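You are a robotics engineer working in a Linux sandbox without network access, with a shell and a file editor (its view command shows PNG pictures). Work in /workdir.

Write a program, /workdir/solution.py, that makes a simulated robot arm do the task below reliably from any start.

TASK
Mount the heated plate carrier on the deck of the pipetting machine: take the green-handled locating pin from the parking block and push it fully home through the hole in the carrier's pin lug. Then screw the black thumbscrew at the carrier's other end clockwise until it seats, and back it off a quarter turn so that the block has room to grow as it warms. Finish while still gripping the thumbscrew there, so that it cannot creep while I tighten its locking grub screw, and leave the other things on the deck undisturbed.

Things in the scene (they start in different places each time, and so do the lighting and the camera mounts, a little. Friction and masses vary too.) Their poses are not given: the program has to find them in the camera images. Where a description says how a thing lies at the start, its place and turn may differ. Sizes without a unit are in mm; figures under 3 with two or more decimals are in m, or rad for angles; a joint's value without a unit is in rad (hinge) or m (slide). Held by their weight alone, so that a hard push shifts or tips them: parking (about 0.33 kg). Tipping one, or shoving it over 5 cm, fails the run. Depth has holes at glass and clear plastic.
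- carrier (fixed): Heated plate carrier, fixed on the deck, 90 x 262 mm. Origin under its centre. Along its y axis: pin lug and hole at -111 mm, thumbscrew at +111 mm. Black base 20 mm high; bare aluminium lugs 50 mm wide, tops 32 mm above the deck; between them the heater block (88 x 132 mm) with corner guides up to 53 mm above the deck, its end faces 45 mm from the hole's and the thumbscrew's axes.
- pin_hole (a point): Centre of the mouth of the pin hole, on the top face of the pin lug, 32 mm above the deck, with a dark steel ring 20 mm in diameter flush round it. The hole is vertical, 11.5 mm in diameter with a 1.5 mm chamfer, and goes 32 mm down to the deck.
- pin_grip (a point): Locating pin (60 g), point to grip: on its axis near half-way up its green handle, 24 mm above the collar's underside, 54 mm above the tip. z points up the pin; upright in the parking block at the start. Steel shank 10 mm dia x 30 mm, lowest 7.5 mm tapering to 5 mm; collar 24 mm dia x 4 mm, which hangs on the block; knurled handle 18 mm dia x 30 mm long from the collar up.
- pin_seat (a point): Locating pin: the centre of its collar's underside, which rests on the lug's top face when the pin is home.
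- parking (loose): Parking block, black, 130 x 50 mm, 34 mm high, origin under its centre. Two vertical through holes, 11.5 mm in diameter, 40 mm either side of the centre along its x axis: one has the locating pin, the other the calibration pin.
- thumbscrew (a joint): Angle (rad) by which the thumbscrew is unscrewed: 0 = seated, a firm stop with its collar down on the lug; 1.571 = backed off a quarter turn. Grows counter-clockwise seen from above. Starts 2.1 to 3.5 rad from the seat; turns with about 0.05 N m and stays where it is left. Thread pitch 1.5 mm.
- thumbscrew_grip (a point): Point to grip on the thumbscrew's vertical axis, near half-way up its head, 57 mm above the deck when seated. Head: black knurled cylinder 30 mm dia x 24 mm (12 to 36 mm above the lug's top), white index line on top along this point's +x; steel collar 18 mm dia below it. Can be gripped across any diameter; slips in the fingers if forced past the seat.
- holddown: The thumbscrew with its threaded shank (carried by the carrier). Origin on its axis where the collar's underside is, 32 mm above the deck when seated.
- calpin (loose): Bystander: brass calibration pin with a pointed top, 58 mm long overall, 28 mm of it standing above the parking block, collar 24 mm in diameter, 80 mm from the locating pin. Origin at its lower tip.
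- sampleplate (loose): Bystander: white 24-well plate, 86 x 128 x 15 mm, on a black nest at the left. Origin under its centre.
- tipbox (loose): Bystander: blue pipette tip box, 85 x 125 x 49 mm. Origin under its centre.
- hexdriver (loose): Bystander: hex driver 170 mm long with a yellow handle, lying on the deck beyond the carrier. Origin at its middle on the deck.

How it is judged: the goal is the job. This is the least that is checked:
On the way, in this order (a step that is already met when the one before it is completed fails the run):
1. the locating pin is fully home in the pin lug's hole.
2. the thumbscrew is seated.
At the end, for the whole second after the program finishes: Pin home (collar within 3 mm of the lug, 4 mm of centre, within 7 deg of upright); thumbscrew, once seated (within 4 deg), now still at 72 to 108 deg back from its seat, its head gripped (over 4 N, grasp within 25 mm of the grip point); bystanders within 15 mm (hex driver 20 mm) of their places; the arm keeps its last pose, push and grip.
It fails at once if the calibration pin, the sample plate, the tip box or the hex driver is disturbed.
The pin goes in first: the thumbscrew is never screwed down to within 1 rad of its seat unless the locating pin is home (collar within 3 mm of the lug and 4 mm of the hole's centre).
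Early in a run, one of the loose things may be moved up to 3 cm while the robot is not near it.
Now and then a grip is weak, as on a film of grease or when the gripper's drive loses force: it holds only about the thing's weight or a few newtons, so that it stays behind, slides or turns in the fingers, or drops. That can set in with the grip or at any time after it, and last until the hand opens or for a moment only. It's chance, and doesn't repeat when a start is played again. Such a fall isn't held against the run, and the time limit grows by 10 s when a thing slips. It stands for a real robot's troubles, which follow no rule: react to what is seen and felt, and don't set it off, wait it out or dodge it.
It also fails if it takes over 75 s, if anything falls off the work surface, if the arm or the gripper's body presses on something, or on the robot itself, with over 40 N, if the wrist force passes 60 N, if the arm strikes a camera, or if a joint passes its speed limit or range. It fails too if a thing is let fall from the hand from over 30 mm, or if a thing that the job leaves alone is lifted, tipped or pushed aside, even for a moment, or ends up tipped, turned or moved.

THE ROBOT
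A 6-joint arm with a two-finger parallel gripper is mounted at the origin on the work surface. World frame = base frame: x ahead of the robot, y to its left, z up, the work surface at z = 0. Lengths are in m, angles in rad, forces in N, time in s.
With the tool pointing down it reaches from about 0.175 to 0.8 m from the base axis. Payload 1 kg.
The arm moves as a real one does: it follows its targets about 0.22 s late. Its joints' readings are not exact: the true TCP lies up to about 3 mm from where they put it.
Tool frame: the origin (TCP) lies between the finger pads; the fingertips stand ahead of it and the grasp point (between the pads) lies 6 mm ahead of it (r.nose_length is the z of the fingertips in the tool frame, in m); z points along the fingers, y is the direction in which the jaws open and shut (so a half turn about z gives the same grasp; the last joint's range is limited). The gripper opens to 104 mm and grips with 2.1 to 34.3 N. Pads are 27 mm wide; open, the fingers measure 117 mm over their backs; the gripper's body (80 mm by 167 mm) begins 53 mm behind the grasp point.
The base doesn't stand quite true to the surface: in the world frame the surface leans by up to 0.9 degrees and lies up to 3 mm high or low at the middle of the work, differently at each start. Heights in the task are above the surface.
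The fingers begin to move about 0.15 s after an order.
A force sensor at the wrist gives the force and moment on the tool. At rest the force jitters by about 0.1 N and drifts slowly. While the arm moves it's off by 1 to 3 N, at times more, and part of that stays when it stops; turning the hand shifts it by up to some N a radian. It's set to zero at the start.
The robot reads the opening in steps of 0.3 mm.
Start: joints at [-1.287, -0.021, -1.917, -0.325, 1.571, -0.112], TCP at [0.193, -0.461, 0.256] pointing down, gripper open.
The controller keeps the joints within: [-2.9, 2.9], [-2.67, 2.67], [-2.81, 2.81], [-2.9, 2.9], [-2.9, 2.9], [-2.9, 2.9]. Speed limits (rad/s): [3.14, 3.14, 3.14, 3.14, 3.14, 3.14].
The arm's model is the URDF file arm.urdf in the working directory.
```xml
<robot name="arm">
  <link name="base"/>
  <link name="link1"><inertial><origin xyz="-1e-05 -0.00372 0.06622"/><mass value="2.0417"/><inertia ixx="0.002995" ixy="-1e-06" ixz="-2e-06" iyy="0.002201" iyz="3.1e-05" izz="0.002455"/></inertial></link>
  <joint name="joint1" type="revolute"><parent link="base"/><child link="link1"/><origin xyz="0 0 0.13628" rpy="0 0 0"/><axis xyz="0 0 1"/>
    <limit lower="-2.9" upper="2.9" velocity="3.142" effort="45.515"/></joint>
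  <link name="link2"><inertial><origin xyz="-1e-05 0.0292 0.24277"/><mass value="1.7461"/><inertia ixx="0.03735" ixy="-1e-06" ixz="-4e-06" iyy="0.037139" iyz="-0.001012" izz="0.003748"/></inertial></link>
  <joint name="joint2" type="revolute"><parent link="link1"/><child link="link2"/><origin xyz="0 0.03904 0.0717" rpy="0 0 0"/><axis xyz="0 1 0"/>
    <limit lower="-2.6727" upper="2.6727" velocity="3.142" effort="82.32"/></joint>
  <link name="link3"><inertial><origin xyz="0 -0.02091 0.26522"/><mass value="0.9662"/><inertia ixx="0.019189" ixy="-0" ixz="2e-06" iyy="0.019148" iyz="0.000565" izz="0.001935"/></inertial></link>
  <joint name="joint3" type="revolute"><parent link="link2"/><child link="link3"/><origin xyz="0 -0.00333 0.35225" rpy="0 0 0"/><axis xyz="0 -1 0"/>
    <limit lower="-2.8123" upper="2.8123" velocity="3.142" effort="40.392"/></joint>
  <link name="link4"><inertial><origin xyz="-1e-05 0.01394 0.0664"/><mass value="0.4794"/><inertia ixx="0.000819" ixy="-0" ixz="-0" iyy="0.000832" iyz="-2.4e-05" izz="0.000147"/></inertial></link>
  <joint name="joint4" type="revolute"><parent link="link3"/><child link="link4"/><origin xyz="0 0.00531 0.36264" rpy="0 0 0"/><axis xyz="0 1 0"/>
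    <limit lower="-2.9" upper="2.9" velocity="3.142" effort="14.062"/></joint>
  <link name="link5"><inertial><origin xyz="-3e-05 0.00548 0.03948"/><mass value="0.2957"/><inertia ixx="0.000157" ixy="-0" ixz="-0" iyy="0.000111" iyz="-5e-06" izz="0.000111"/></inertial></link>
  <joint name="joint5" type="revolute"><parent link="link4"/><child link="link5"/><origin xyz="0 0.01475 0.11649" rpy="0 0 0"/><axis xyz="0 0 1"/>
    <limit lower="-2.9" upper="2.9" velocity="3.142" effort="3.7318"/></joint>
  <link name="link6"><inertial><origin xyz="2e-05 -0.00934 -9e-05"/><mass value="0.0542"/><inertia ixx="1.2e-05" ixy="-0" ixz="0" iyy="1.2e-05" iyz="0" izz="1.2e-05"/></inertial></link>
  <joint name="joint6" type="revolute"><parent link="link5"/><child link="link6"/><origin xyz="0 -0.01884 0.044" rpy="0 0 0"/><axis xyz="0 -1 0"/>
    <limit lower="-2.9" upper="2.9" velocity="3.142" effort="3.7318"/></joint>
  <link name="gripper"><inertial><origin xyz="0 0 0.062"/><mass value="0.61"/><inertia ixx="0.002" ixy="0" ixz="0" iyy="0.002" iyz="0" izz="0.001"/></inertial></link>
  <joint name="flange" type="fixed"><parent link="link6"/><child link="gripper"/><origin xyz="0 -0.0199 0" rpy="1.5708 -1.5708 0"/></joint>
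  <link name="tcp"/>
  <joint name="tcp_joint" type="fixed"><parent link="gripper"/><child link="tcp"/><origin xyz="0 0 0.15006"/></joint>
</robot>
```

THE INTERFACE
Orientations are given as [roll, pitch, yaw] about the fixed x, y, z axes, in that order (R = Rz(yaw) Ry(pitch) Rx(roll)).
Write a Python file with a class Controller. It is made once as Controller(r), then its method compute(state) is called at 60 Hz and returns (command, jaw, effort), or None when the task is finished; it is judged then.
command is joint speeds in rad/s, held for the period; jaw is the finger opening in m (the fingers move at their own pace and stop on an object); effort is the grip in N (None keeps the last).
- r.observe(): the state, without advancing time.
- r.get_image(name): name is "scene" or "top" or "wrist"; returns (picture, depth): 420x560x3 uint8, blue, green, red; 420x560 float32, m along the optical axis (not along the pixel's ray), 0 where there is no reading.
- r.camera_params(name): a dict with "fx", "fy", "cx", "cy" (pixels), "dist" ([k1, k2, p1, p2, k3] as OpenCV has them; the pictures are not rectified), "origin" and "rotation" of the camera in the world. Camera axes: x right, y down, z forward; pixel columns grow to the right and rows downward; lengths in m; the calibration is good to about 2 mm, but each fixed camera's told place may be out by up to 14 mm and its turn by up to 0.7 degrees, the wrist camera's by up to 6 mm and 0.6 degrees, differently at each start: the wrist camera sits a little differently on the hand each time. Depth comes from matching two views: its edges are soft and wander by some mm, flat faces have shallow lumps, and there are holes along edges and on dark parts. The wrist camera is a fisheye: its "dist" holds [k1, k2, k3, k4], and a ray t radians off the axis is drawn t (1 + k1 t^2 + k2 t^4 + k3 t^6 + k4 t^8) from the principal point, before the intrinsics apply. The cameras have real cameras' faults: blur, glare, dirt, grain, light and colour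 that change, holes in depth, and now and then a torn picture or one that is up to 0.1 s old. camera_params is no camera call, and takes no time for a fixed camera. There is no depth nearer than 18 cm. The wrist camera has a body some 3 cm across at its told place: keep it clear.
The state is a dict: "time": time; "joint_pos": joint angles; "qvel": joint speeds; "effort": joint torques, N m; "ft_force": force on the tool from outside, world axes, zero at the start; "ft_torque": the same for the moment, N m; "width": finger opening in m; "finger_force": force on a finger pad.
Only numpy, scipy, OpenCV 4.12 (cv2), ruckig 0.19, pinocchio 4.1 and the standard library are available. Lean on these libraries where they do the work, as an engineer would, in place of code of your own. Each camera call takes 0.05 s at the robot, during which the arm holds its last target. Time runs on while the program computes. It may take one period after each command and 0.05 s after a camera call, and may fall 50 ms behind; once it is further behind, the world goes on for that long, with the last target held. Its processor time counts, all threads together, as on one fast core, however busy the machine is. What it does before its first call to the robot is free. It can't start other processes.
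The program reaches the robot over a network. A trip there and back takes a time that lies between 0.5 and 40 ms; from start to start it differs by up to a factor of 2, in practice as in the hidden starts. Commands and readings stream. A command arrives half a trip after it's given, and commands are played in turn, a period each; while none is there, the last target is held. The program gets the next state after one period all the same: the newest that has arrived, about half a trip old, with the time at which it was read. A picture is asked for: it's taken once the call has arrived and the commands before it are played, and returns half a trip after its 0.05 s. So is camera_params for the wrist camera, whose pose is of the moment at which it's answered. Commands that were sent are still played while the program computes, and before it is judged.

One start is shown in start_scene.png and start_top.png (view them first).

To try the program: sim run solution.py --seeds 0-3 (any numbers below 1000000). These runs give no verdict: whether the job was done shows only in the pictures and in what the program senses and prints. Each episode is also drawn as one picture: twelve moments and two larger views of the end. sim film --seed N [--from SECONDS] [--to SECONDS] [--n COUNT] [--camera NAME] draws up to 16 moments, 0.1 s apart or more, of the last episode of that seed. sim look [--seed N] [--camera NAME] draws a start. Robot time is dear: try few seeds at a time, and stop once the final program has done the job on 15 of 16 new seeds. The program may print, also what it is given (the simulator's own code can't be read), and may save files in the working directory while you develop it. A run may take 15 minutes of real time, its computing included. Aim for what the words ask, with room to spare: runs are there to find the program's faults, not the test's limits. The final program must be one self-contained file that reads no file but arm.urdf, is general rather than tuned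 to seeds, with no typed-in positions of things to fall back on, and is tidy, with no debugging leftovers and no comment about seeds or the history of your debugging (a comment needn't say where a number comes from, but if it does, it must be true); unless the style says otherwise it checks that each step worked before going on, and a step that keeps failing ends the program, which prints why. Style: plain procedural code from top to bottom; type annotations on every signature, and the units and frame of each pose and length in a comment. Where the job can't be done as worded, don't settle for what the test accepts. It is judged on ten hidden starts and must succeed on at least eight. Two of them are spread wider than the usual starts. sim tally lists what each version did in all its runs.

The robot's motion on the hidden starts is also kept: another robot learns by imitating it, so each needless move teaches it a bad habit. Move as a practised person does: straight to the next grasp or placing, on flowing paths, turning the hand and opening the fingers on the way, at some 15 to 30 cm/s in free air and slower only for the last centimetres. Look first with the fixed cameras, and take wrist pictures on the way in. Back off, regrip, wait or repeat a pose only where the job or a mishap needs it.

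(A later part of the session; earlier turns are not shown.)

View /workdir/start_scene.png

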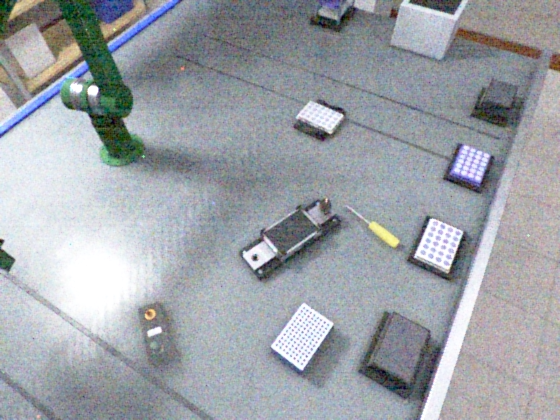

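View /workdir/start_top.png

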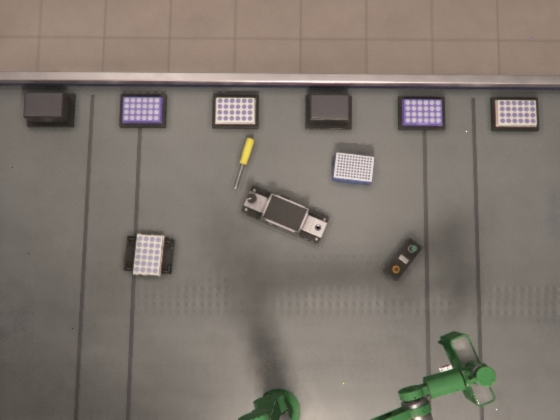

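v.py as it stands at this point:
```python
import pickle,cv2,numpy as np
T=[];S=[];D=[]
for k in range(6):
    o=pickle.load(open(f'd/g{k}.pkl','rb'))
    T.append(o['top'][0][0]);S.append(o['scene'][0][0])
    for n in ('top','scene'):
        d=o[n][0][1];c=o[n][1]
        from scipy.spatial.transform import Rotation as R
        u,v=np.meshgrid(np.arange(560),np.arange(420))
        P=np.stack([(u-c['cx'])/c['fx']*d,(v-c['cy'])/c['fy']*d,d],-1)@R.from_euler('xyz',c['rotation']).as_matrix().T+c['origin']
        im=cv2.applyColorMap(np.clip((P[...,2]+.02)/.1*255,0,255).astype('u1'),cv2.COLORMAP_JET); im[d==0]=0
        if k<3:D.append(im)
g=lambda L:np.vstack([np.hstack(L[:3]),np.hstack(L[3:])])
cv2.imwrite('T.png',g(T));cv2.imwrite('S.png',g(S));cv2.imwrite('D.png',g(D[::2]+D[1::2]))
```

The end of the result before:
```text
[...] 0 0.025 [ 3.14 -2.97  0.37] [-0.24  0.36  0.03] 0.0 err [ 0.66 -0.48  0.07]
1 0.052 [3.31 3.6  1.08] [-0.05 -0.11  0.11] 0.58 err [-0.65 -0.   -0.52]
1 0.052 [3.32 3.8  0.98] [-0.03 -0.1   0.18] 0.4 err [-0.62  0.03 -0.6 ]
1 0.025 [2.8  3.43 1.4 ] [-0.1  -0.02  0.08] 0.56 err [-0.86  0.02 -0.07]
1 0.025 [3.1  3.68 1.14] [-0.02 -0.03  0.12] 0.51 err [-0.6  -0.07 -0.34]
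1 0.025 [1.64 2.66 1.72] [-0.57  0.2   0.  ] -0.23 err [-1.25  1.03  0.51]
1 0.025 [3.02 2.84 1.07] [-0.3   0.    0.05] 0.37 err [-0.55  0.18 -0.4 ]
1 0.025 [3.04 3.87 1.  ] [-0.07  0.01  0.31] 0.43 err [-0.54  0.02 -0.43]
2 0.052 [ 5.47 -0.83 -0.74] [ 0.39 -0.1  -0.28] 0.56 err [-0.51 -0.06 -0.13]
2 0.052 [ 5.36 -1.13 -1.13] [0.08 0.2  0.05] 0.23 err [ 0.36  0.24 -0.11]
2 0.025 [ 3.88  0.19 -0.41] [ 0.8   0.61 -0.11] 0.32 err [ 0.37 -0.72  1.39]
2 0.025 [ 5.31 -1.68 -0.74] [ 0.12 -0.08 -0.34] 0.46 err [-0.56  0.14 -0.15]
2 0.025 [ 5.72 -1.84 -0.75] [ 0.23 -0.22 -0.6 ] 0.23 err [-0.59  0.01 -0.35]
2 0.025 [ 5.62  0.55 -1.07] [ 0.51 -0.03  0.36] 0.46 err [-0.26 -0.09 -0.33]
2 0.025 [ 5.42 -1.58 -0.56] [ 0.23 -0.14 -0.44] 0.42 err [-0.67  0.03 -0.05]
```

```bash
cd /workdir; cat > solution.py <<'E'
"""Mount the heated plate carrier: locating pin home, thumbscrew seated and backed off a quarter turn.

Units are m, rad, N and s. Positions are in the world (base) frame unless a comment says otherwise.
A "height" is measured from the deck; a "z" is a world coordinate.
Functions that move the arm are generators which yield one command per control period.
"""
from dataclasses import dataclass, field
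from typing import Any, Callable, Generator

import cv2
import numpy as np
import pinocchio as pin
import ruckig
from scipy.optimize import least_squares
from scipy.spatial.transform import Rotation

cv2.setNumThreads(1)

Array = np.ndarray
Command = tuple[Array, float, float]  # joint speeds (rad/s), jaw opening (m), grip (N)
Steps = Generator[Command, None, Any]

# The robot.
MODEL = pin.buildModelFromUrdf("arm.urdf")
DATA = MODEL.createData()
TCP = MODEL.getFrameId("tcp")
START_JOINTS = np.array([-1.287, -0.021, -1.917, -0.325, 1.571, -0.112])  # rad, the first target
PERIOD = 1 / 60          # s
LAG = 0.22               # s by which the arm trails its target
CAMERA_CALL = 0.048      # s from the taking of a picture to the next state
GRASP_AHEAD = 0.006      # m, grasp point along tool z
JOINT_SPEED = 2.5        # rad/s, the most that is commanded
WRIST_END = 2.8          # rad, the furthest that joint 6 is turned
FORCE_LIMIT = 45.0       # N at the wrist, ends the program

# The things, in m.
LUG_HEIGHT = 0.032
RING_RADIUS = 0.010      # dark ring round the pin hole
CARRIER_REACH = 0.111    # carrier's centre to the hole, and to the thumbscrew
BLOCK_HEIGHT = 0.034
BLOCK_REACH = 0.040      # parking block's centre to either pin
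HANDLE_RADIUS = 0.009
PIN_TOP = 0.034          # above the collar's underside
PIN_GRIP = 0.024         # above the collar's underside
SHANK = 0.030            # tip below the collar's underside
HEAD_RADIUS = 0.015
HEAD_TOP = 0.0687        # height of the unscrewed head's top
HEAD_GRIP = 0.011        # grip point below the head's top
THREAD = 0.0015 / (2 * np.pi)  # m per rad
SEAT_NEAREST, SEAT_FURTHEST = 2.1, 3.5  # rad from the thumbscrew's start to its seat

# The motion.
FREE_SPEED = 0.28        # m/s
PIN_JAW, HEAD_JAW = 0.046, 0.054        # m, openings on the way in
PIN_FORCE, HEAD_FORCE = 18.0, 18.0      # N
WRIST_AT_PIN, WRIST_AT_HOLE, WRIST_AT_HEAD = -0.45, -0.85, -1.2  # rad, joint 6
SEAT_TORQUE = 0.16       # N m
TRIES = 4

# Height maps from the fixed cameras cover the arm's reach.
CELL = 0.007                            # m
MAP_CORNER = np.array([0.08, -0.75])    # m, world x and y of cell (0, 0)
MAP_SHAPE = (108, 214)


class Failure(Exception):
    """A step has failed for good."""


@dataclass
class Profile:
    """A jerk-limited motion of a few coordinates, whose goal may change on the way."""
    planner: ruckig.Ruckig
    now: ruckig.InputParameter
    next: ruckig.OutputParameter


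@dataclass
class View:
    """A wrist picture."""
    picture: Array   # float32, blue, green, red
    depth: Array     # m along the optical axis
    pose: pin.SE3    # camera in the world
    lens: dict
    rays: Array      # per pixel: camera-frame ray with z = 1


@dataclass
class Arm:
    """The robot, its newest state and the motion in progress."""
    robot: Any
    state: dict
    joints: Array    # rad, the present joint target
    side: Profile    # TCP x, y (m) and roll, pitch, yaw (rad)
    lift: Profile    # TCP z (m)
    lens: dict       # wrist camera
    rays: Array
    mount: pin.SE3   # wrist camera in the tool frame
    jaw: float       # m
    effort: float = PIN_FORCE


# ---------------------------------------------------------------- geometry

def tool_pose(joints: Array) -> pin.SE3:
    """The tool frame in the world."""
    pin.framesForwardKinematics(MODEL, DATA, joints)
    return DATA.oMf[TCP].copy()


def solve_joints(joints: Array, goal: pin.SE3) -> Array:
    """The joints, close to the given ones, that put the tool at goal (world)."""
    for _ in range(2):
        pose = tool_pose(joints)
        error = np.r_[goal.translation - pose.translation, pin.log3(goal.rotation @ pose.rotation.T)]
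        jacobian = pin.computeFrameJacobian(MODEL, DATA, joints, TCP, pin.LOCAL_WORLD_ALIGNED)
        joints = joints + np.linalg.solve(jacobian.T @ jacobian + 1e-6 * np.eye(6), jacobian.T @ error)
    return joints


def wrap(angle: float) -> float:
    """The same angle within -pi to pi."""
    return (angle + np.pi) % (2 * np.pi) - np.pi


def heading(angle: float | Array) -> Array:
    """Unit vector(s) in the plane at the given angle(s) from x."""
    return np.stack([np.cos(angle), np.sin(angle)], -1)


def yaw_for(place: Array, wrist: float) -> float:
    """The tool's yaw when it points down at place (world) with joint 6 at about wrist."""
    return np.arctan2(place[1], place[0]) - wrist


def fit_deck(points: Array, tolerances: tuple[float, ...]) -> Array:
    """The plane z = a x + b y + c through the bulk of the points (world), as (a, b, c)."""
    basis = np.c_[points[:, :2], np.ones(len(points))]
    plane = np.array([0.0, 0.0, np.median(points[:, 2])])
    for tolerance in tolerances:
        near = np.abs(points[:, 2] - basis @ plane) < tolerance
        plane = np.linalg.lstsq(basis[near], points[near, 2], rcond=None)[0]
    return plane


def deck_z(deck: Array, place: Array) -> Array:
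    """World z of the deck under the place(s)."""
    return place[..., :2] @ deck[:2] + deck[2]


def camera_matrix(lens: dict) -> Array:
    """The intrinsics, in pixels."""
    return np.array([[lens["fx"], 0, lens["cx"]], [0, lens["fy"], lens["cy"]], [0, 0, 1.0]])


def camera_pose(lens: dict) -> pin.SE3:
    """The camera's told pose in the world."""
    return pin.SE3(pin.rpy.rpyToMatrix(np.asarray(lens["rotation"])), np.asarray(lens["origin"]))


def pixel_grid() -> Array:
    """Column and row of every pixel."""
    return np.stack(np.meshgrid(np.arange(560.0), np.arange(420.0)), -1)


# ---------------------------------------------------------------- fixed cameras

def map_deck(robot: Any, camera: str) -> tuple[Array, Array, Array]:
    """Maps over the deck of height (m), of which cells were seen (0 or 1), and of redness."""
    picture, depth = robot.get_image(camera)
    lens = robot.camera_params(camera)
    rays = cv2.undistortPoints(pixel_grid().reshape(-1, 1, 2), camera_matrix(lens), lens["dist"])[:, 0]
    pose = camera_pose(lens)
    points = (np.c_[rays, np.ones(len(rays))] * depth.reshape(-1, 1)) @ pose.rotation.T + pose.translation
    cells = np.round((points[:, :2] - MAP_CORNER) / CELL).astype(int)
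    keep = (cells >= 0).all(1) & (cells < MAP_SHAPE).all(1) & (np.abs(points[:, 2]) < 0.11)
    points, colours = points[keep], picture.reshape(-1, 3)[keep].astype(float)
    heights = points[:, 2] - deck_z(fit_deck(points[::11], (0.03, 0.012, 0.008)), points)
    index = np.ravel_multi_index(cells[keep].T, MAP_SHAPE)
    count, height, redness = (
        np.bincount(index, values, np.prod(MAP_SHAPE)).reshape(MAP_SHAPE).astype(np.float32)
        for values in (None, heights, colours @ [-0.5, -0.5, 1.0]))
    return height / np.maximum(count, 1), np.minimum(count, 1), redness / np.maximum(count, 1)


def carrier_shape(x: Array, y: Array) -> tuple[Array, Array]:
    """Heights (m) at points of the carrier's frame, and which of the points lie on or close to it."""
    height = np.select(
        [np.hypot(x, y - CARRIER_REACH) < HEAD_RADIUS, (abs(x) < 0.044) & (abs(y) < 0.066),
         (abs(x) < 0.025) & (abs(y) < 0.131), (abs(x) < 0.045) & (abs(y) < 0.131)],
        [HEAD_TOP, 0.047, LUG_HEIGHT, 0.020])
    return height, (abs(x) < 0.060) & (abs(y) < 0.142)


def block_shape(x: Array, y: Array) -> tuple[Array, Array]:
    """Heights (m) at points of the parking block's frame, and which of them lie on or close to it."""
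    height = np.select(
        [np.hypot(abs(x) - BLOCK_REACH, y) < HANDLE_RADIUS, (abs(x) < 0.065) & (abs(y) < 0.025)],
        [0.052, BLOCK_HEIGHT])
    return height, (abs(x) < 0.085) & (abs(y) < 0.050)


def turned(offsets: Array, yaw: float) -> tuple[Array, Array]:
    """World offsets (m) as x and y of a frame that is turned by yaw."""
    return offsets @ heading(yaw), offsets @ heading(yaw + np.pi / 2)


def match_shape(height: Array, seen: Array, shape: Callable, radius: float,
                yaws: Array) -> tuple[float, Array, float]:
    """The best fit of a shape to a height map: score (1 is perfect), world x and y, yaw."""
    half = int(radius / CELL)
    offsets = np.moveaxis(np.mgrid[-half:half + 1, -half:half + 1], 0, -1) * CELL
    best = (-np.inf, MAP_CORNER, 0.0)
    for yaw in yaws:
        model, mask = (part.astype(np.float32) for part in shape(*turned(offsets, yaw)))
        model = cv2.GaussianBlur(model, (0, 0), 0.6) * mask
        squares, products, expected = (
            cv2.filter2D(image, -1, kernel, borderType=cv2.BORDER_CONSTANT)
            for image, kernel in ((seen * height ** 2, mask), (seen * height, model), (seen, model ** 2)))
        score = (expected - 2 * (squares - 2 * products + expected)) / np.sum(model ** 2)
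        cell = np.unravel_index(score.argmax(), MAP_SHAPE)
        if score[cell] > best[0]:
            best = (score[cell], MAP_CORNER + np.array(cell) * CELL, yaw)
    return best


def survey_with(robot: Any, camera: str) -> list[tuple[float, Array]]:
    """Score and world x, y of (hole, thumbscrew) and of (locating pin, calibration pin)."""
    height, seen, redness = map_deck(robot, camera)
    places = MAP_CORNER + np.moveaxis(np.indices(MAP_SHAPE), 0, -1) * CELL

    _, _, yaw = match_shape(height, seen, carrier_shape, 0.16, np.radians(np.arange(0, 360, 12)))
    score, centre, yaw = match_shape(height, seen, carrier_shape, 0.16, yaw + np.radians(np.arange(-6, 7, 3)))
    carrier = score, centre + np.outer([-1, 1], CARRIER_REACH * heading(yaw + np.pi / 2))

    seen = seen * ~carrier_shape(*turned(places - centre, yaw))[1]
    score, centre, yaw = match_shape(height, seen, block_shape, 0.1, np.radians(np.arange(0, 180, 10)))
    ends = centre + np.outer([-1, 1], BLOCK_REACH * heading(yaw))
    brass = [redness[np.linalg.norm(places - end, axis=2) < 0.016].mean() for end in ends]
    return [carrier, (score, ends[np.argsort(brass)])]


def survey(robot: Any) -> list[Array]:
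    """World x, y of the hole, the thumbscrew and the locating pin, to within a few cm."""
    for _ in range(TRIES):
        found = []
        for fits in zip(survey_with(robot, "top"), survey_with(robot, "scene")):
            score, best = max(fits, key=lambda fit: fit[0])
            if score > 0.5:
                found += list(np.mean([ends for _, ends in fits if np.abs(ends - best).max() < 0.05], axis=0))
        if len(found) == 4:
            return found[:3]
    raise Failure("the fixed cameras do not show the carrier and the parking block")


# ---------------------------------------------------------------- wrist camera

def project(lens: dict, pose: pin.SE3, points: Array) -> Array:
    """Pixels of points for the fisheye camera, whose pose is in the points' frame."""
    local = (points.reshape(-1, 3) - pose.translation) @ pose.rotation
    pixels = cv2.fisheye.distortPoints((local[:, :2] / local[:, 2:])[None], camera_matrix(lens), lens["dist"])
    return pixels.reshape(*points.shape[:-1], 2)


def sample(image: Array, pixels: Array, how: int = cv2.INTER_LINEAR) -> Array:
    """The image's values at a 2-D array of pixels."""
    return cv2.remap(image, pixels.astype(np.float32), None, how)


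def level_pixels(view: View, places: Array, z: float) -> Array:
    """Pixels of the world x, y places on the level z."""
    return project(view.lens, view.pose, np.concatenate([places, np.full_like(places[..., :1], z)], -1))


def square_grid(centre: Array, half: float) -> Array:
    """World x, y places 1 mm apart, up to half (m) either side of centre."""
    count = round(half / 0.001)
    return centre[:2] + np.moveaxis(np.mgrid[-count:count + 1, -count:count + 1], 0, -1) * 0.001


def hand_outline(width: float) -> tuple[Array, Array, Array]:
    """Points on the hand's outline, the directions along it, and outward ones (tool frame, m)."""
    edges = [((0.040, -0.02, -0.0912), (0.040, 0.02, -0.0912), (0, 0, 1))]  # the body
    for side in (1, -1):
        y = side * width / 2
        edges += [((0.011, y, 0.016), (-0.011, y, 0.016), (0, 0, 1)),         # a pad's end
                  ((-0.0127, y, 0.013), (-0.0127, y, -0.015), (-1, 0, 0)),    # its far side
                  ((0.0133, y + side * 0.0062, 0.012), (0.0133, y + side * 0.0089, -0.028),
                   (0, side, 0))]                                             # the finger's back
    start, end, outward = np.repeat(np.array(edges).transpose(1, 0, 2), 12, axis=1)
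    share = np.tile(np.linspace(0, 1, 12), len(edges))[:, None]
    return start + share * (end - start), end - start, outward


def fit_mount(picture: Array, lens: dict, told: pin.SE3, width: float) -> tuple[pin.SE3, float]:
    """The camera's pose in the tool frame, fitted to the hand's outline, and the share of it that fits."""
    grey = cv2.GaussianBlur(picture.astype(np.float32).mean(2), (0, 0), 0.7)
    points, along, outward = hand_outline(width)
    pixels = project(lens, told, points)
    normals = (project(lens, told, points + 0.01 * along) - pixels)[:, ::-1] * [1, -1]
    normals *= np.sign(np.sum((project(lens, told, points + 0.001 * outward) - pixels) * normals, 1))[:, None]
    normals /= np.linalg.norm(normals, axis=1)[:, None]
    spread = np.array([0.004] * 3 + [0.004] * 3 + [0.7])  # shift (m), turn (rad), bloom (pixels)

    def mount(change: Array) -> pin.SE3:
        return pin.SE3(pin.exp3(change[3:6]) @ told.rotation, told.translation + change[:3])

    def misfit(change: Array, edges: Array) -> Array:
        gaps = np.sum((project(lens, mount(change), points) - edges) * normals, 1) + change[6]
        return np.r_[gaps, 0.6 * change / spread]

    change = np.zeros(7)
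    for reach in (25, 8, 3):  # pixels
        steps = np.arange(-reach, reach, 0.25)
        lines = project(lens, mount(change), points)[:, None] + normals[:, None] * steps[:, None]
        rise = np.gradient(cv2.GaussianBlur(sample(grey, lines), (9, 1), 2), axis=1)
        edges = lines[np.arange(len(lines)), rise.argmax(1)]
        fit = least_squares(misfit, change, args=(edges,), loss="soft_l1", f_scale=0.5, x_scale=spread, ftol=1e-4)
        change = fit.x
    return mount(change), np.mean(np.abs(fit.fun[:len(points)]) < 1.2)


def calibrate_mount(robot: Any, lens: dict) -> pin.SE3:
    """The wrist camera's true pose in the tool frame. The arm must be at rest."""
    state = robot.observe()
    told = tool_pose(state["joint_pos"]).actInv(camera_pose(lens))
    for _ in range(TRIES):
        mount, share = fit_mount(robot.get_image("wrist")[0], lens, told, state["width"])
        if share > 0.7:
            return mount
    raise Failure("the wrist camera does not show the fingers clearly")


def look(arm: Arm) -> View:
    """Take a wrist picture, with the camera's pose at that moment."""
    before = arm.state
    picture, depth = arm.robot.get_image("wrist")
    after = arm.state = arm.robot.observe()
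    share = min(1.0, CAMERA_CALL / max(after["time"] - before["time"], PERIOD))
    joints = after["joint_pos"] + share * (before["joint_pos"] - after["joint_pos"])
    return View(picture.astype(np.float32), depth, tool_pose(joints) * arm.mount, arm.lens, arm.rays)


def world_points(view: View, rays: Array, depth: Array) -> Array:
    """World points at the depths (m) along the rays."""
    return (rays * depth[..., None]) @ view.pose.rotation.T + view.pose.translation


def see_deck(view: View) -> Array | None:
    """The deck's plane (world) as this picture shows it."""
    points = world_points(view, view.rays[::6, ::6], view.depth[::6, ::6])
    points = points[np.abs(points[..., 2]) < 0.035]
    return fit_deck(points, (0.012, 0.005, 0.003)) if len(points) > 300 else None


def fit_rim(view: View, centre: Array, z: float, radius: float) -> tuple[Array, float]:
    """World x, y of a level circle near centre, fitted to its edge, and the share of the edge that fits."""
    spokes = heading(np.linspace(0, 2 * np.pi, 60, endpoint=False))
    size = radius
    for reach in (0.0025, 0.0015):  # m
        radii = size + np.arange(-reach, reach + 1e-6, 0.00025)
        colours = sample(view.picture, level_pixels(view, centre + spokes[:, None] * radii[:, None], z))
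        contrast = np.linalg.norm(np.gradient(cv2.GaussianBlur(colours, (3, 3), 0), axis=1), axis=2)
        edges = radii[contrast.argmax(1)]
        weights = np.minimum(1, contrast.max(1) / (np.percentile(contrast.max(1), 70) + 1e-6))
        fit = least_squares(lambda c: np.r_[weights * (spokes @ c[:2] + c[2] - edges), 2 * (c[2] - radius)],
                            [0, 0, size], loss="cauchy", f_scale=0.0003, x_scale=0.001, ftol=1e-4)
        centre, size = centre + fit.x[:2], fit.x[2]
    return centre, np.mean(np.abs(spokes @ fit.x[:2] + size - edges) < 0.0006)


def find_top(view: View, near: Array, reach: float, height: float, radius: float) -> Array | None:
    """World centre of an upright cylinder's top face of the given height, within reach (m) of near."""
    deck = see_deck(view)
    if deck is None:
        return None
    places = square_grid(near, reach + radius)
    pixels = level_pixels(view, places, deck_z(deck, near) + height)
    depth = sample(view.depth, pixels, cv2.INTER_NEAREST)
    points = world_points(view, sample(view.rays, pixels), depth)
    level = np.abs(points[..., 2] - deck_z(deck, points) - height) < 0.003
    distance = np.linalg.norm(square_grid(np.zeros(2), radius + 0.005), axis=2)
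    disc, halo = distance < radius, np.abs(distance - radius - 0.0035) < 0.0015
    score = (cv2.filter2D(np.float32(level) - np.float32(~level & (depth > 0)), -1, disc / disc.sum())
             - 2 * cv2.filter2D(np.float32(level), -1, halo / halo.sum()))
    if score.max() < 0.4:
        return None
    centre = places[np.unravel_index(score.argmax(), score.shape)]
    z = deck_z(deck, centre) + height
    return np.r_[fit_rim(view, centre, z, radius)[0], z]


def find_hole(view: View, near: Array, reach: float) -> Array | None:
    """World centre of the pin hole's mouth, within reach (m) of near."""
    deck = see_deck(view)
    if deck is None:
        return None
    places = square_grid(near, reach + 0.014)
    grey = sample(view.picture, level_pixels(view, places, deck_z(deck, near) + LUG_HEIGHT)).mean(2)
    distance = np.linalg.norm(square_grid(np.zeros(2), 0.014), axis=2)
    steady = (distance < 0.005) | (np.abs(distance - 0.011) < 0.0035)  # leaves out the glinting chamfer
    score = cv2.matchTemplate(grey, np.float32(distance > RING_RADIUS), cv2.TM_CCOEFF_NORMED,
                              mask=np.float32(steady))
    score = np.where(score < 1, score, 0)
    centre = places[14:-14, 14:-14][np.unravel_index(score.argmax(), score.shape)]
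    z = deck_z(deck, centre) + LUG_HEIGHT
    centre, share = fit_rim(view, centre, z, RING_RADIUS)
    return np.r_[centre, z] if score.max() > 0.5 and share > 0.6 else None


def find_index(view: View, head: Array) -> float | None:
    """World direction (rad) of the white line on the thumbscrew's top, whose centre is head (world)."""
    angles = np.radians(np.arange(0, 360, 2))
    along, across = np.arange(0.004, 0.0126, 0.001), np.arange(-0.005, 0.0051, 0.0005)  # m
    places = (head[:2] + heading(angles)[:, None, None] * along[:, None, None]
              + heading(angles + np.pi / 2)[:, None, None] * across[:, None])
    pixels = level_pixels(view, places.reshape(len(angles), -1, 2), head[2])
    grey = sample(view.picture, pixels).mean(2).reshape(places.shape[:3])
    line = (grey[..., 4:-6] + grey[..., 6:-4]) / 2
    ridge = (line - np.maximum(grey[..., :-10], grey[..., 10:])).mean(1).max(1)
    best = ridge.argmax()
    offsets = wrap(angles - angles[best])
    if ridge[best] < max(5.0, 2 * ridge[np.abs(offsets) > 0.8].max()):
        return None
    return angles[best] + np.average(offsets, weights=np.maximum(0, ridge - 0.8 * ridge[best]))


# ---------------------------------------------------------------- motion

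def make_profile(position: Array, acceleration: list[float]) -> Profile:
    """A profile at rest at position."""
    count = len(position)
    now = ruckig.InputParameter(count)
    now.current_position = now.target_position = list(position)
    now.max_velocity = [FREE_SPEED] * count
    now.max_acceleration = acceleration
    now.max_jerk = [8 * limit for limit in acceleration]
    return Profile(ruckig.Ruckig(count, PERIOD), now, ruckig.OutputParameter(count))


def advance(profile: Profile) -> Array:
    """The profile's position one period later."""
    try:
        profile.now.synchronization = ruckig.Synchronization.Phase
        profile.planner.update(profile.now, profile.next)
    except ruckig.RuckigError:
        profile.now.synchronization = ruckig.Synchronization.No
        profile.planner.update(profile.now, profile.next)
    profile.next.pass_to_input(profile.now)
    return np.array(profile.now.current_position)


def aim_side(arm: Arm, place: Array, yaw: float, pitch: float = 0.0, turn_speed: float = 1.6) -> None:
    """Head for the TCP place (world x, y) with the tool's yaw and pitch, at turn_speed (rad/s) at most."""
    way = np.abs(place[:2] - arm.side.now.current_position[:2]) + 1e-6
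    arm.side.now.max_velocity = [FREE_SPEED * way.max() / np.linalg.norm(way)] * 2 + [1.0, 1.0, turn_speed]
    arm.side.now.target_position = [place[0], place[1], np.pi, pitch, yaw]


def aim_lift(arm: Arm, z: float, speed: float) -> None:
    """Head for the TCP's world z at speed (m/s) at most."""
    arm.lift.now.max_velocity = [speed]
    arm.lift.now.target_position = [z]


def tcp(arm: Arm) -> Array:
    """Where the TCP is (world)."""
    return tool_pose(arm.state["joint_pos"]).translation


def target(arm: Arm) -> Array:
    """Where the TCP is being commanded (world), which is ahead of where it is."""
    return np.array([*arm.side.now.current_position[:2], *arm.lift.now.current_position])


def hand_yaw(arm: Arm) -> float:
    """The tool's yaw, counted in the same turn as the commanded one."""
    commanded = arm.side.now.current_position[4]
    return commanded + wrap(pin.rpy.matrixToRpy(tool_pose(arm.state["joint_pos"]).rotation)[2] - commanded)


def side_gap(arm: Arm) -> float:
    """Level distance (m) from the TCP to where it is heading."""
    return np.linalg.norm(tcp(arm)[:2] - arm.side.now.target_position[:2])


def step(arm: Arm) -> Steps:
    """Play one period of the motion."""
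    if np.linalg.norm(arm.state["ft_force"]) > FORCE_LIMIT:
        raise Failure("the hand has met too much force")
    side, lift = advance(arm.side), advance(arm.lift)
    goal = pin.SE3(pin.rpy.rpyToMatrix(side[2:]), np.r_[side[:2], lift])
    speeds = (solve_joints(arm.joints, goal) - arm.joints) / PERIOD
    speeds /= max(1.0, np.abs(speeds).max() / JOINT_SPEED)
    arm.joints = arm.joints + speeds * PERIOD
    yield speeds, arm.jaw, arm.effort


def until(arm: Arm, done: Callable[[], bool], limit: float = 5.0) -> Steps:
    """Play the motion until done() holds or limit (s) has passed; returns whether it holds."""
    for _ in range(round(limit / PERIOD)):
        if done():
            return True
        yield from step(arm)
    return done()


def give_way(arm: Arm, push: Array, slack: float) -> None:
    """Shift the level target for one period along the part of push (N, world) that exceeds slack (N)."""
    size = np.linalg.norm(push[:2])
    if size > slack:
        shift = np.r_[push[:2] / size * min(0.0005 * (size - slack), 0.008) * PERIOD, 0, 0, 0]
        arm.side.now.current_position = list(arm.side.now.current_position + shift)
        arm.side.now.target_position = list(arm.side.now.target_position + shift)


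def close_on(arm: Arm, diameter: float, force: float) -> Steps:
    """Close the fingers with force (N); returns whether they hold a thing of that diameter (m) firmly."""
    arm.jaw, arm.effort = 0.0, force
    yield from until(arm, lambda: arm.state["width"] < diameter + 0.002 and holds(arm, diameter, 0.7 * force), 1.2)
    return holds(arm, diameter, 0.5 * force)


def holds(arm: Arm, diameter: float, force: float = 0.0) -> bool:
    """Whether the fingers stand on a thing of that diameter (m) with at least force (N)."""
    return abs(arm.state["width"] - diameter) < 0.004 and arm.state["finger_force"] >= force


def open_to(arm: Arm, jaw: float) -> Steps:
    """Open the fingers to jaw (m); returns as soon as they have let go."""
    arm.jaw = jaw
    free = min(arm.state["width"] + 0.003, jaw - 0.002)
    if not (yield from until(arm, lambda: arm.state["width"] > free, 1.5)):
        raise Failure("the fingers do not open")


def home_in(arm: Arm, name: str, find: Callable[[View, Array, float], Array | None], spot: Array,
            offset: Array, yaw: float, pitch: float = 0.0) -> Steps:
    """Bring the TCP to offset (m, world) from a thing near spot (world), finding it on the way in.

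    Returns the thing's place (world) once two pictures agree on it, or None.
    """
    previous = None
    for gap in (0.10, 0.025, 0.004, 0.002, 0.002, 0.002, 0.002):  # m still to go at each picture
        aim_side(arm, spot + offset, yaw, pitch)
        drop = abs(target(arm)[2] - spot[2] - offset[2])
        aim_lift(arm, spot[2] + offset[2], max(0.03, drop / (0.4 + side_gap(arm) / FREE_SPEED)))
        yield from until(arm, lambda: False, 0.1)
        yield from until(arm, lambda: side_gap(arm) < gap)
        found = find(look(arm), spot, 0.08 if previous is None else 0.035)
        if found is None:
            continue
        if previous is not None and gap < 0.01 and np.linalg.norm(found - previous) < 0.002:
            aim_side(arm, found + offset, yaw, pitch)
            return found
        spot = previous = found
    print(f"the wrist camera does not find the {name}")
    return None


# ---------------------------------------------------------------- the locating pin

def take_pin(arm: Arm, near: Array) -> Steps:
    """Grip the pin that stands near world x, y and draw it out; returns its tip in the tool frame, or None."""
    height = BLOCK_HEIGHT + PIN_TOP
    yaw = yaw_for(near, WRIST_AT_PIN)
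    arm.jaw = PIN_JAW
    top = yield from home_in(arm, "locating pin", lambda view, spot, reach: find_top(view, spot, reach, height, HANDLE_RADIUS),
                             np.r_[near, height], np.array([0, 0, 0.048]), yaw)
    if top is None:
        raise Failure("lost pin")
    grip_z = top[2] - PIN_TOP + PIN_GRIP + GRASP_AHEAD
    aim_lift(arm, grip_z, 0.12)
    yield from until(arm, lambda: tcp(arm)[2] < grip_z + 0.006)
    if not (yield from close_on(arm, 2 * HANDLE_RADIUS, PIN_FORCE)):
        return None
    tip = tool_pose(arm.state["joint_pos"]).actInv(top - [0, 0, PIN_TOP + SHANK]) * [1, 0, 1]
    aim_lift(arm, grip_z + 0.082, 0.14)
    yield from until(arm, lambda: target(arm)[2] > grip_z + SHANK + 0.008)
    return tip


def insert_pin(arm: Arm, tip: Array, near: Array) -> Steps:
    yaw = yaw_for(near, WRIST_AT_HOLE)
    above = -pin.rpy.rpyToMatrix(np.pi, 0, yaw) @ tip
    mouth = yield from home_in(arm, "pin hole", find_hole, np.r_[near, LUG_HEIGHT + 0.018], above + [0, 0, 0.035], yaw)
    if mouth is None:
        raise Failure("no hole")
    mouth_z = mouth[2] + above[2]
    home_z = mouth_z - SHANK
    rest = arm.state["ft_force"]

    def pressed() -> bool:
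        push = arm.state["ft_force"] - rest
        give_way(arm, push, 2.5)
        return push[2] > 6.0

    for z, speed in ((mouth_z + 0.008, 0.10), (home_z + 0.004, 0.04), (home_z - 0.006, 0.012)):
        aim_lift(arm, home_z - 0.008, speed)
        yield from until(arm, lambda: pressed() or target(arm)[2] < z)
    yield from until(arm, pressed, 0.4)
    print("depth", tcp(arm)[2] - home_z, arm.state["ft_force"] - rest)
    aim_lift(arm, tcp(arm)[2], 0.04)
    yield from open_to(arm, HEAD_JAW)
    aim_lift(arm, mouth[2] + 0.09, 0.15)
    yield from until(arm, lambda: target(arm)[2] > mouth[2] + PIN_TOP + 0.03)
    return mouth


def job(arm: Arm) -> Steps:
    hole, screw, near = survey(arm.robot)
    tip = yield from take_pin(arm, near)
    mouth = yield from insert_pin(arm, tip, hole)
    screw = screw + mouth[:2] - hole
    yaw = yaw_for(screw, WRIST_AT_HEAD)
    aim_side(arm, screw, yaw)
    yield from until(arm, lambda: tcp(arm)[2] > mouth[2] + 0.078)
    print("home", find_top(look(arm), mouth, 0.01, LUG_HEIGHT + PIN_TOP, HANDLE_RADIUS), mouth)
    head = yield from home_in(arm, "thumbscrew", lambda view, spot, reach: find_top(view, spot, reach, HEAD_TOP, HEAD_RADIUS),
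                              np.r_[screw, mouth[2] - LUG_HEIGHT + HEAD_TOP], np.array([0, 0, 0.048]), yaw)
    grip_z = head[2] - HEAD_GRIP + GRASP_AHEAD
    aim_lift(arm, grip_z, 0.12)
    yield from until(arm, lambda: tcp(arm)[2] < grip_z + 0.006)
    rest, twist = arm.state["ft_force"], arm.state["ft_torque"][2]
    print((yield from close_on(arm, 2 * HEAD_RADIUS, HEAD_FORCE)))
    def seated() -> bool:
        give_way(arm, arm.state["ft_force"] - rest, 4)
        return arm.state["ft_torque"][2] - twist > SEAT_TORQUE
    print("line", find_index(look(arm), head), hand_yaw(arm))
    for turn, speed in ((1.9, 1.6), (2.8, 0.7), (3.8, 0.7)):
        aim_side(arm, np.array(arm.side.now.target_position), yaw - 3.9, turn_speed=speed)
        yield from until(arm, lambda: seated() or arm.side.now.current_position[4] < yaw - turn)
        if seated(): break
        print("line", find_index(look(arm), head), hand_yaw(arm))
    seat = hand_yaw(arm)
    aim_side(arm, np.array(arm.side.now.target_position), seat)
    yield from until(arm, lambda: False, 0.3)
    print("seat", seat, find_index(look(arm), head), hand_yaw(arm))
    aim_side(arm, np.array(arm.side.now.target_position), seat + np.pi / 2)
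    yield from until(arm, lambda: seated() and False, 1.8)
    print("end", find_index(look(arm), head), hand_yaw(arm))


def make_arm(robot: Any) -> Arm:
    """The arm at rest at its start, with its wrist camera calibrated."""
    lens = robot.camera_params("wrist")
    mount = calibrate_mount(robot, lens)
    rays = cv2.fisheye.undistortPoints(pixel_grid(), camera_matrix(lens), lens["dist"])
    rays = np.dstack([rays, np.ones(rays.shape[:2])]).astype(np.float32)
    state = robot.observe()
    joints = np.clip(START_JOINTS, state["joint_pos"] - 0.006, state["joint_pos"] + 0.006)
    pose = tool_pose(joints)
    roll, pitch, yaw = pin.rpy.matrixToRpy(pose.rotation)
    side = make_profile(np.r_[pose.translation[:2], roll % (2 * np.pi), pitch, yaw], [0.8, 0.8, 3.0, 3.0, 7.0])
    lift = make_profile(pose.translation[2:], [0.8])
    return Arm(robot, state, joints, side, lift, lens, rays, mount, state["width"])


class Controller:
    """Plays the job one command at a time."""

    def __init__(self, r: Any) -> None:
        self.robot = r
        self.arm: Arm | None = None
        self.steps: Steps | None = None

    def compute(self, state: dict) -> Command | None:
        try:
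            if self.arm is None:
                self.arm = make_arm(self.robot)
                self.steps = job(self.arm)
            self.arm.state = state
            return next(self.steps, None)
        except Failure as failure:
            print(f"Stopped: {failure}.")
            return None
E
cat > devtail.py <<'E'

import pickle as _p, time as _t, traceback as _tb
_L=dict(log=[],views=[],ev=[],fixed=[])
def _wrap(name,show=True):
    f=globals()[name]
    def g(*a,**k):
        t=_t.process_time();r=f(*a,**k)
        _L['ev'].append((name,len(_L['views'])-1,a[1:] if name.startswith('find') else None,r))
        if show:
            with np.printoptions(precision=4,suppress=True,linewidth=200):
                print(' %.2f'%(_L['log'][-1][0]['time'] if _L['log'] else 0),name,'v%d'%(len(_L['views'])-1),(r[0].translation,r[1]) if name=='fit_mount' else r)
        return r
    globals()[name]=g
for _n in ('find_top','find_hole','find_index','fit_mount','find_fallen'):
    if _n in globals():_wrap(_n)
_wrap('survey');_wrap('survey_with',False)
_look=look
def look(arm):
    v=_look(arm);_L['views'].append((v.picture.astype('u1'),v.depth,v.pose.homogeneous,arm.state['time']));_L['lens']=v.lens;return v
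_C=Controller
class Controller(_C):
    def compute(s,st):
        try:c=super().compute(st)
        except Exception:_tb.print_exc();print(_tb.format_exc());c=None
        if s.arm is not None:_L['log'].append((st,s.arm.joints.copy(),s.arm.jaw))
        if c is None:
            h=[e[3] for e in _L['ev'] if e[0]=='survey'];n='%d_%d'%tuple(abs(h[0][2]*1000)) if h else 'x'
            print('saved',n,'t',st['time']);_p.dump(_L,open(f'd/r{n}.pkl','wb'))
        return c
E
cat solution.py devtail.py > dev.py; python - <<'E'
import pickle,time,numpy as np,solution as S
np.set_printoptions(precision=3,suppress=True)
class R:
    def __init__(s,o):s.o=o
    def get_image(s,n):return s.o[n][0]
    def camera_params(s,n):return s.o[n][1]
    def observe(s):return s.o['s']
for k in range(6):
    r=R(pickle.load(open(f'd/g{k}.pkl','rb')));t=time.process_time()
    print([[round(float(x[0]),2) for x in S.survey_with(r,c)] for c in('top','scene')],time.process_time()-t,S.survey(r))
    t=time.process_time();a=S.make_arm(r);print(a.mount.translation,time.process_time()-t)
E
```

```text
[[0.87, 0.69], [0.86, 0.75]] 2.08118565 [array([ 0.564, -0.027]), array([0.541, 0.193]), array([ 0.438, -0.256])]
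[ 0.085 -0.012 -0.127] 0.06280178899999989
[[0.9, 0.8], [0.88, 0.82]] 1.9135138749999996 [array([ 0.534, -0.119]), array([0.613, 0.089]), array([ 0.588, -0.225])]
[ 0.09  -0.012 -0.13 ] 0.07824720400000018
[[0.91, 0.69], [0.94, 0.89]] 2.052842493 [array([0.671, 0.027]), array([0.581, 0.23 ]), array([ 0.436, -0.414])]
[ 0.088 -0.008 -0.129] 0.06636630000000032
[[0.89, 0.79], [0.88, 0.86]] 2.1473874960000003 [array([0.487, 0.007]), array([0.583, 0.208]), array([ 0.54, -0.26])]
[ 0.087 -0.015 -0.129] 0.08539950800000184
[[0.9, 0.79], [0.88, 0.88]] 2.1731392209999996 [array([ 0.598, -0.128]), array([0.682, 0.077]), array([ 0.464, -0.39 ])]
[ 0.093 -0.011 -0.127] 0.1018642949999986
[[0.9, 0.84], [0.88, 0.8]] 1.793107641999999 [array([ 0.623, -0.096]), array([0.664, 0.122]), array([ 0.41 , -0.301])]
[ 0.09  -0.012 -0.125] 0.09113304999999983
```

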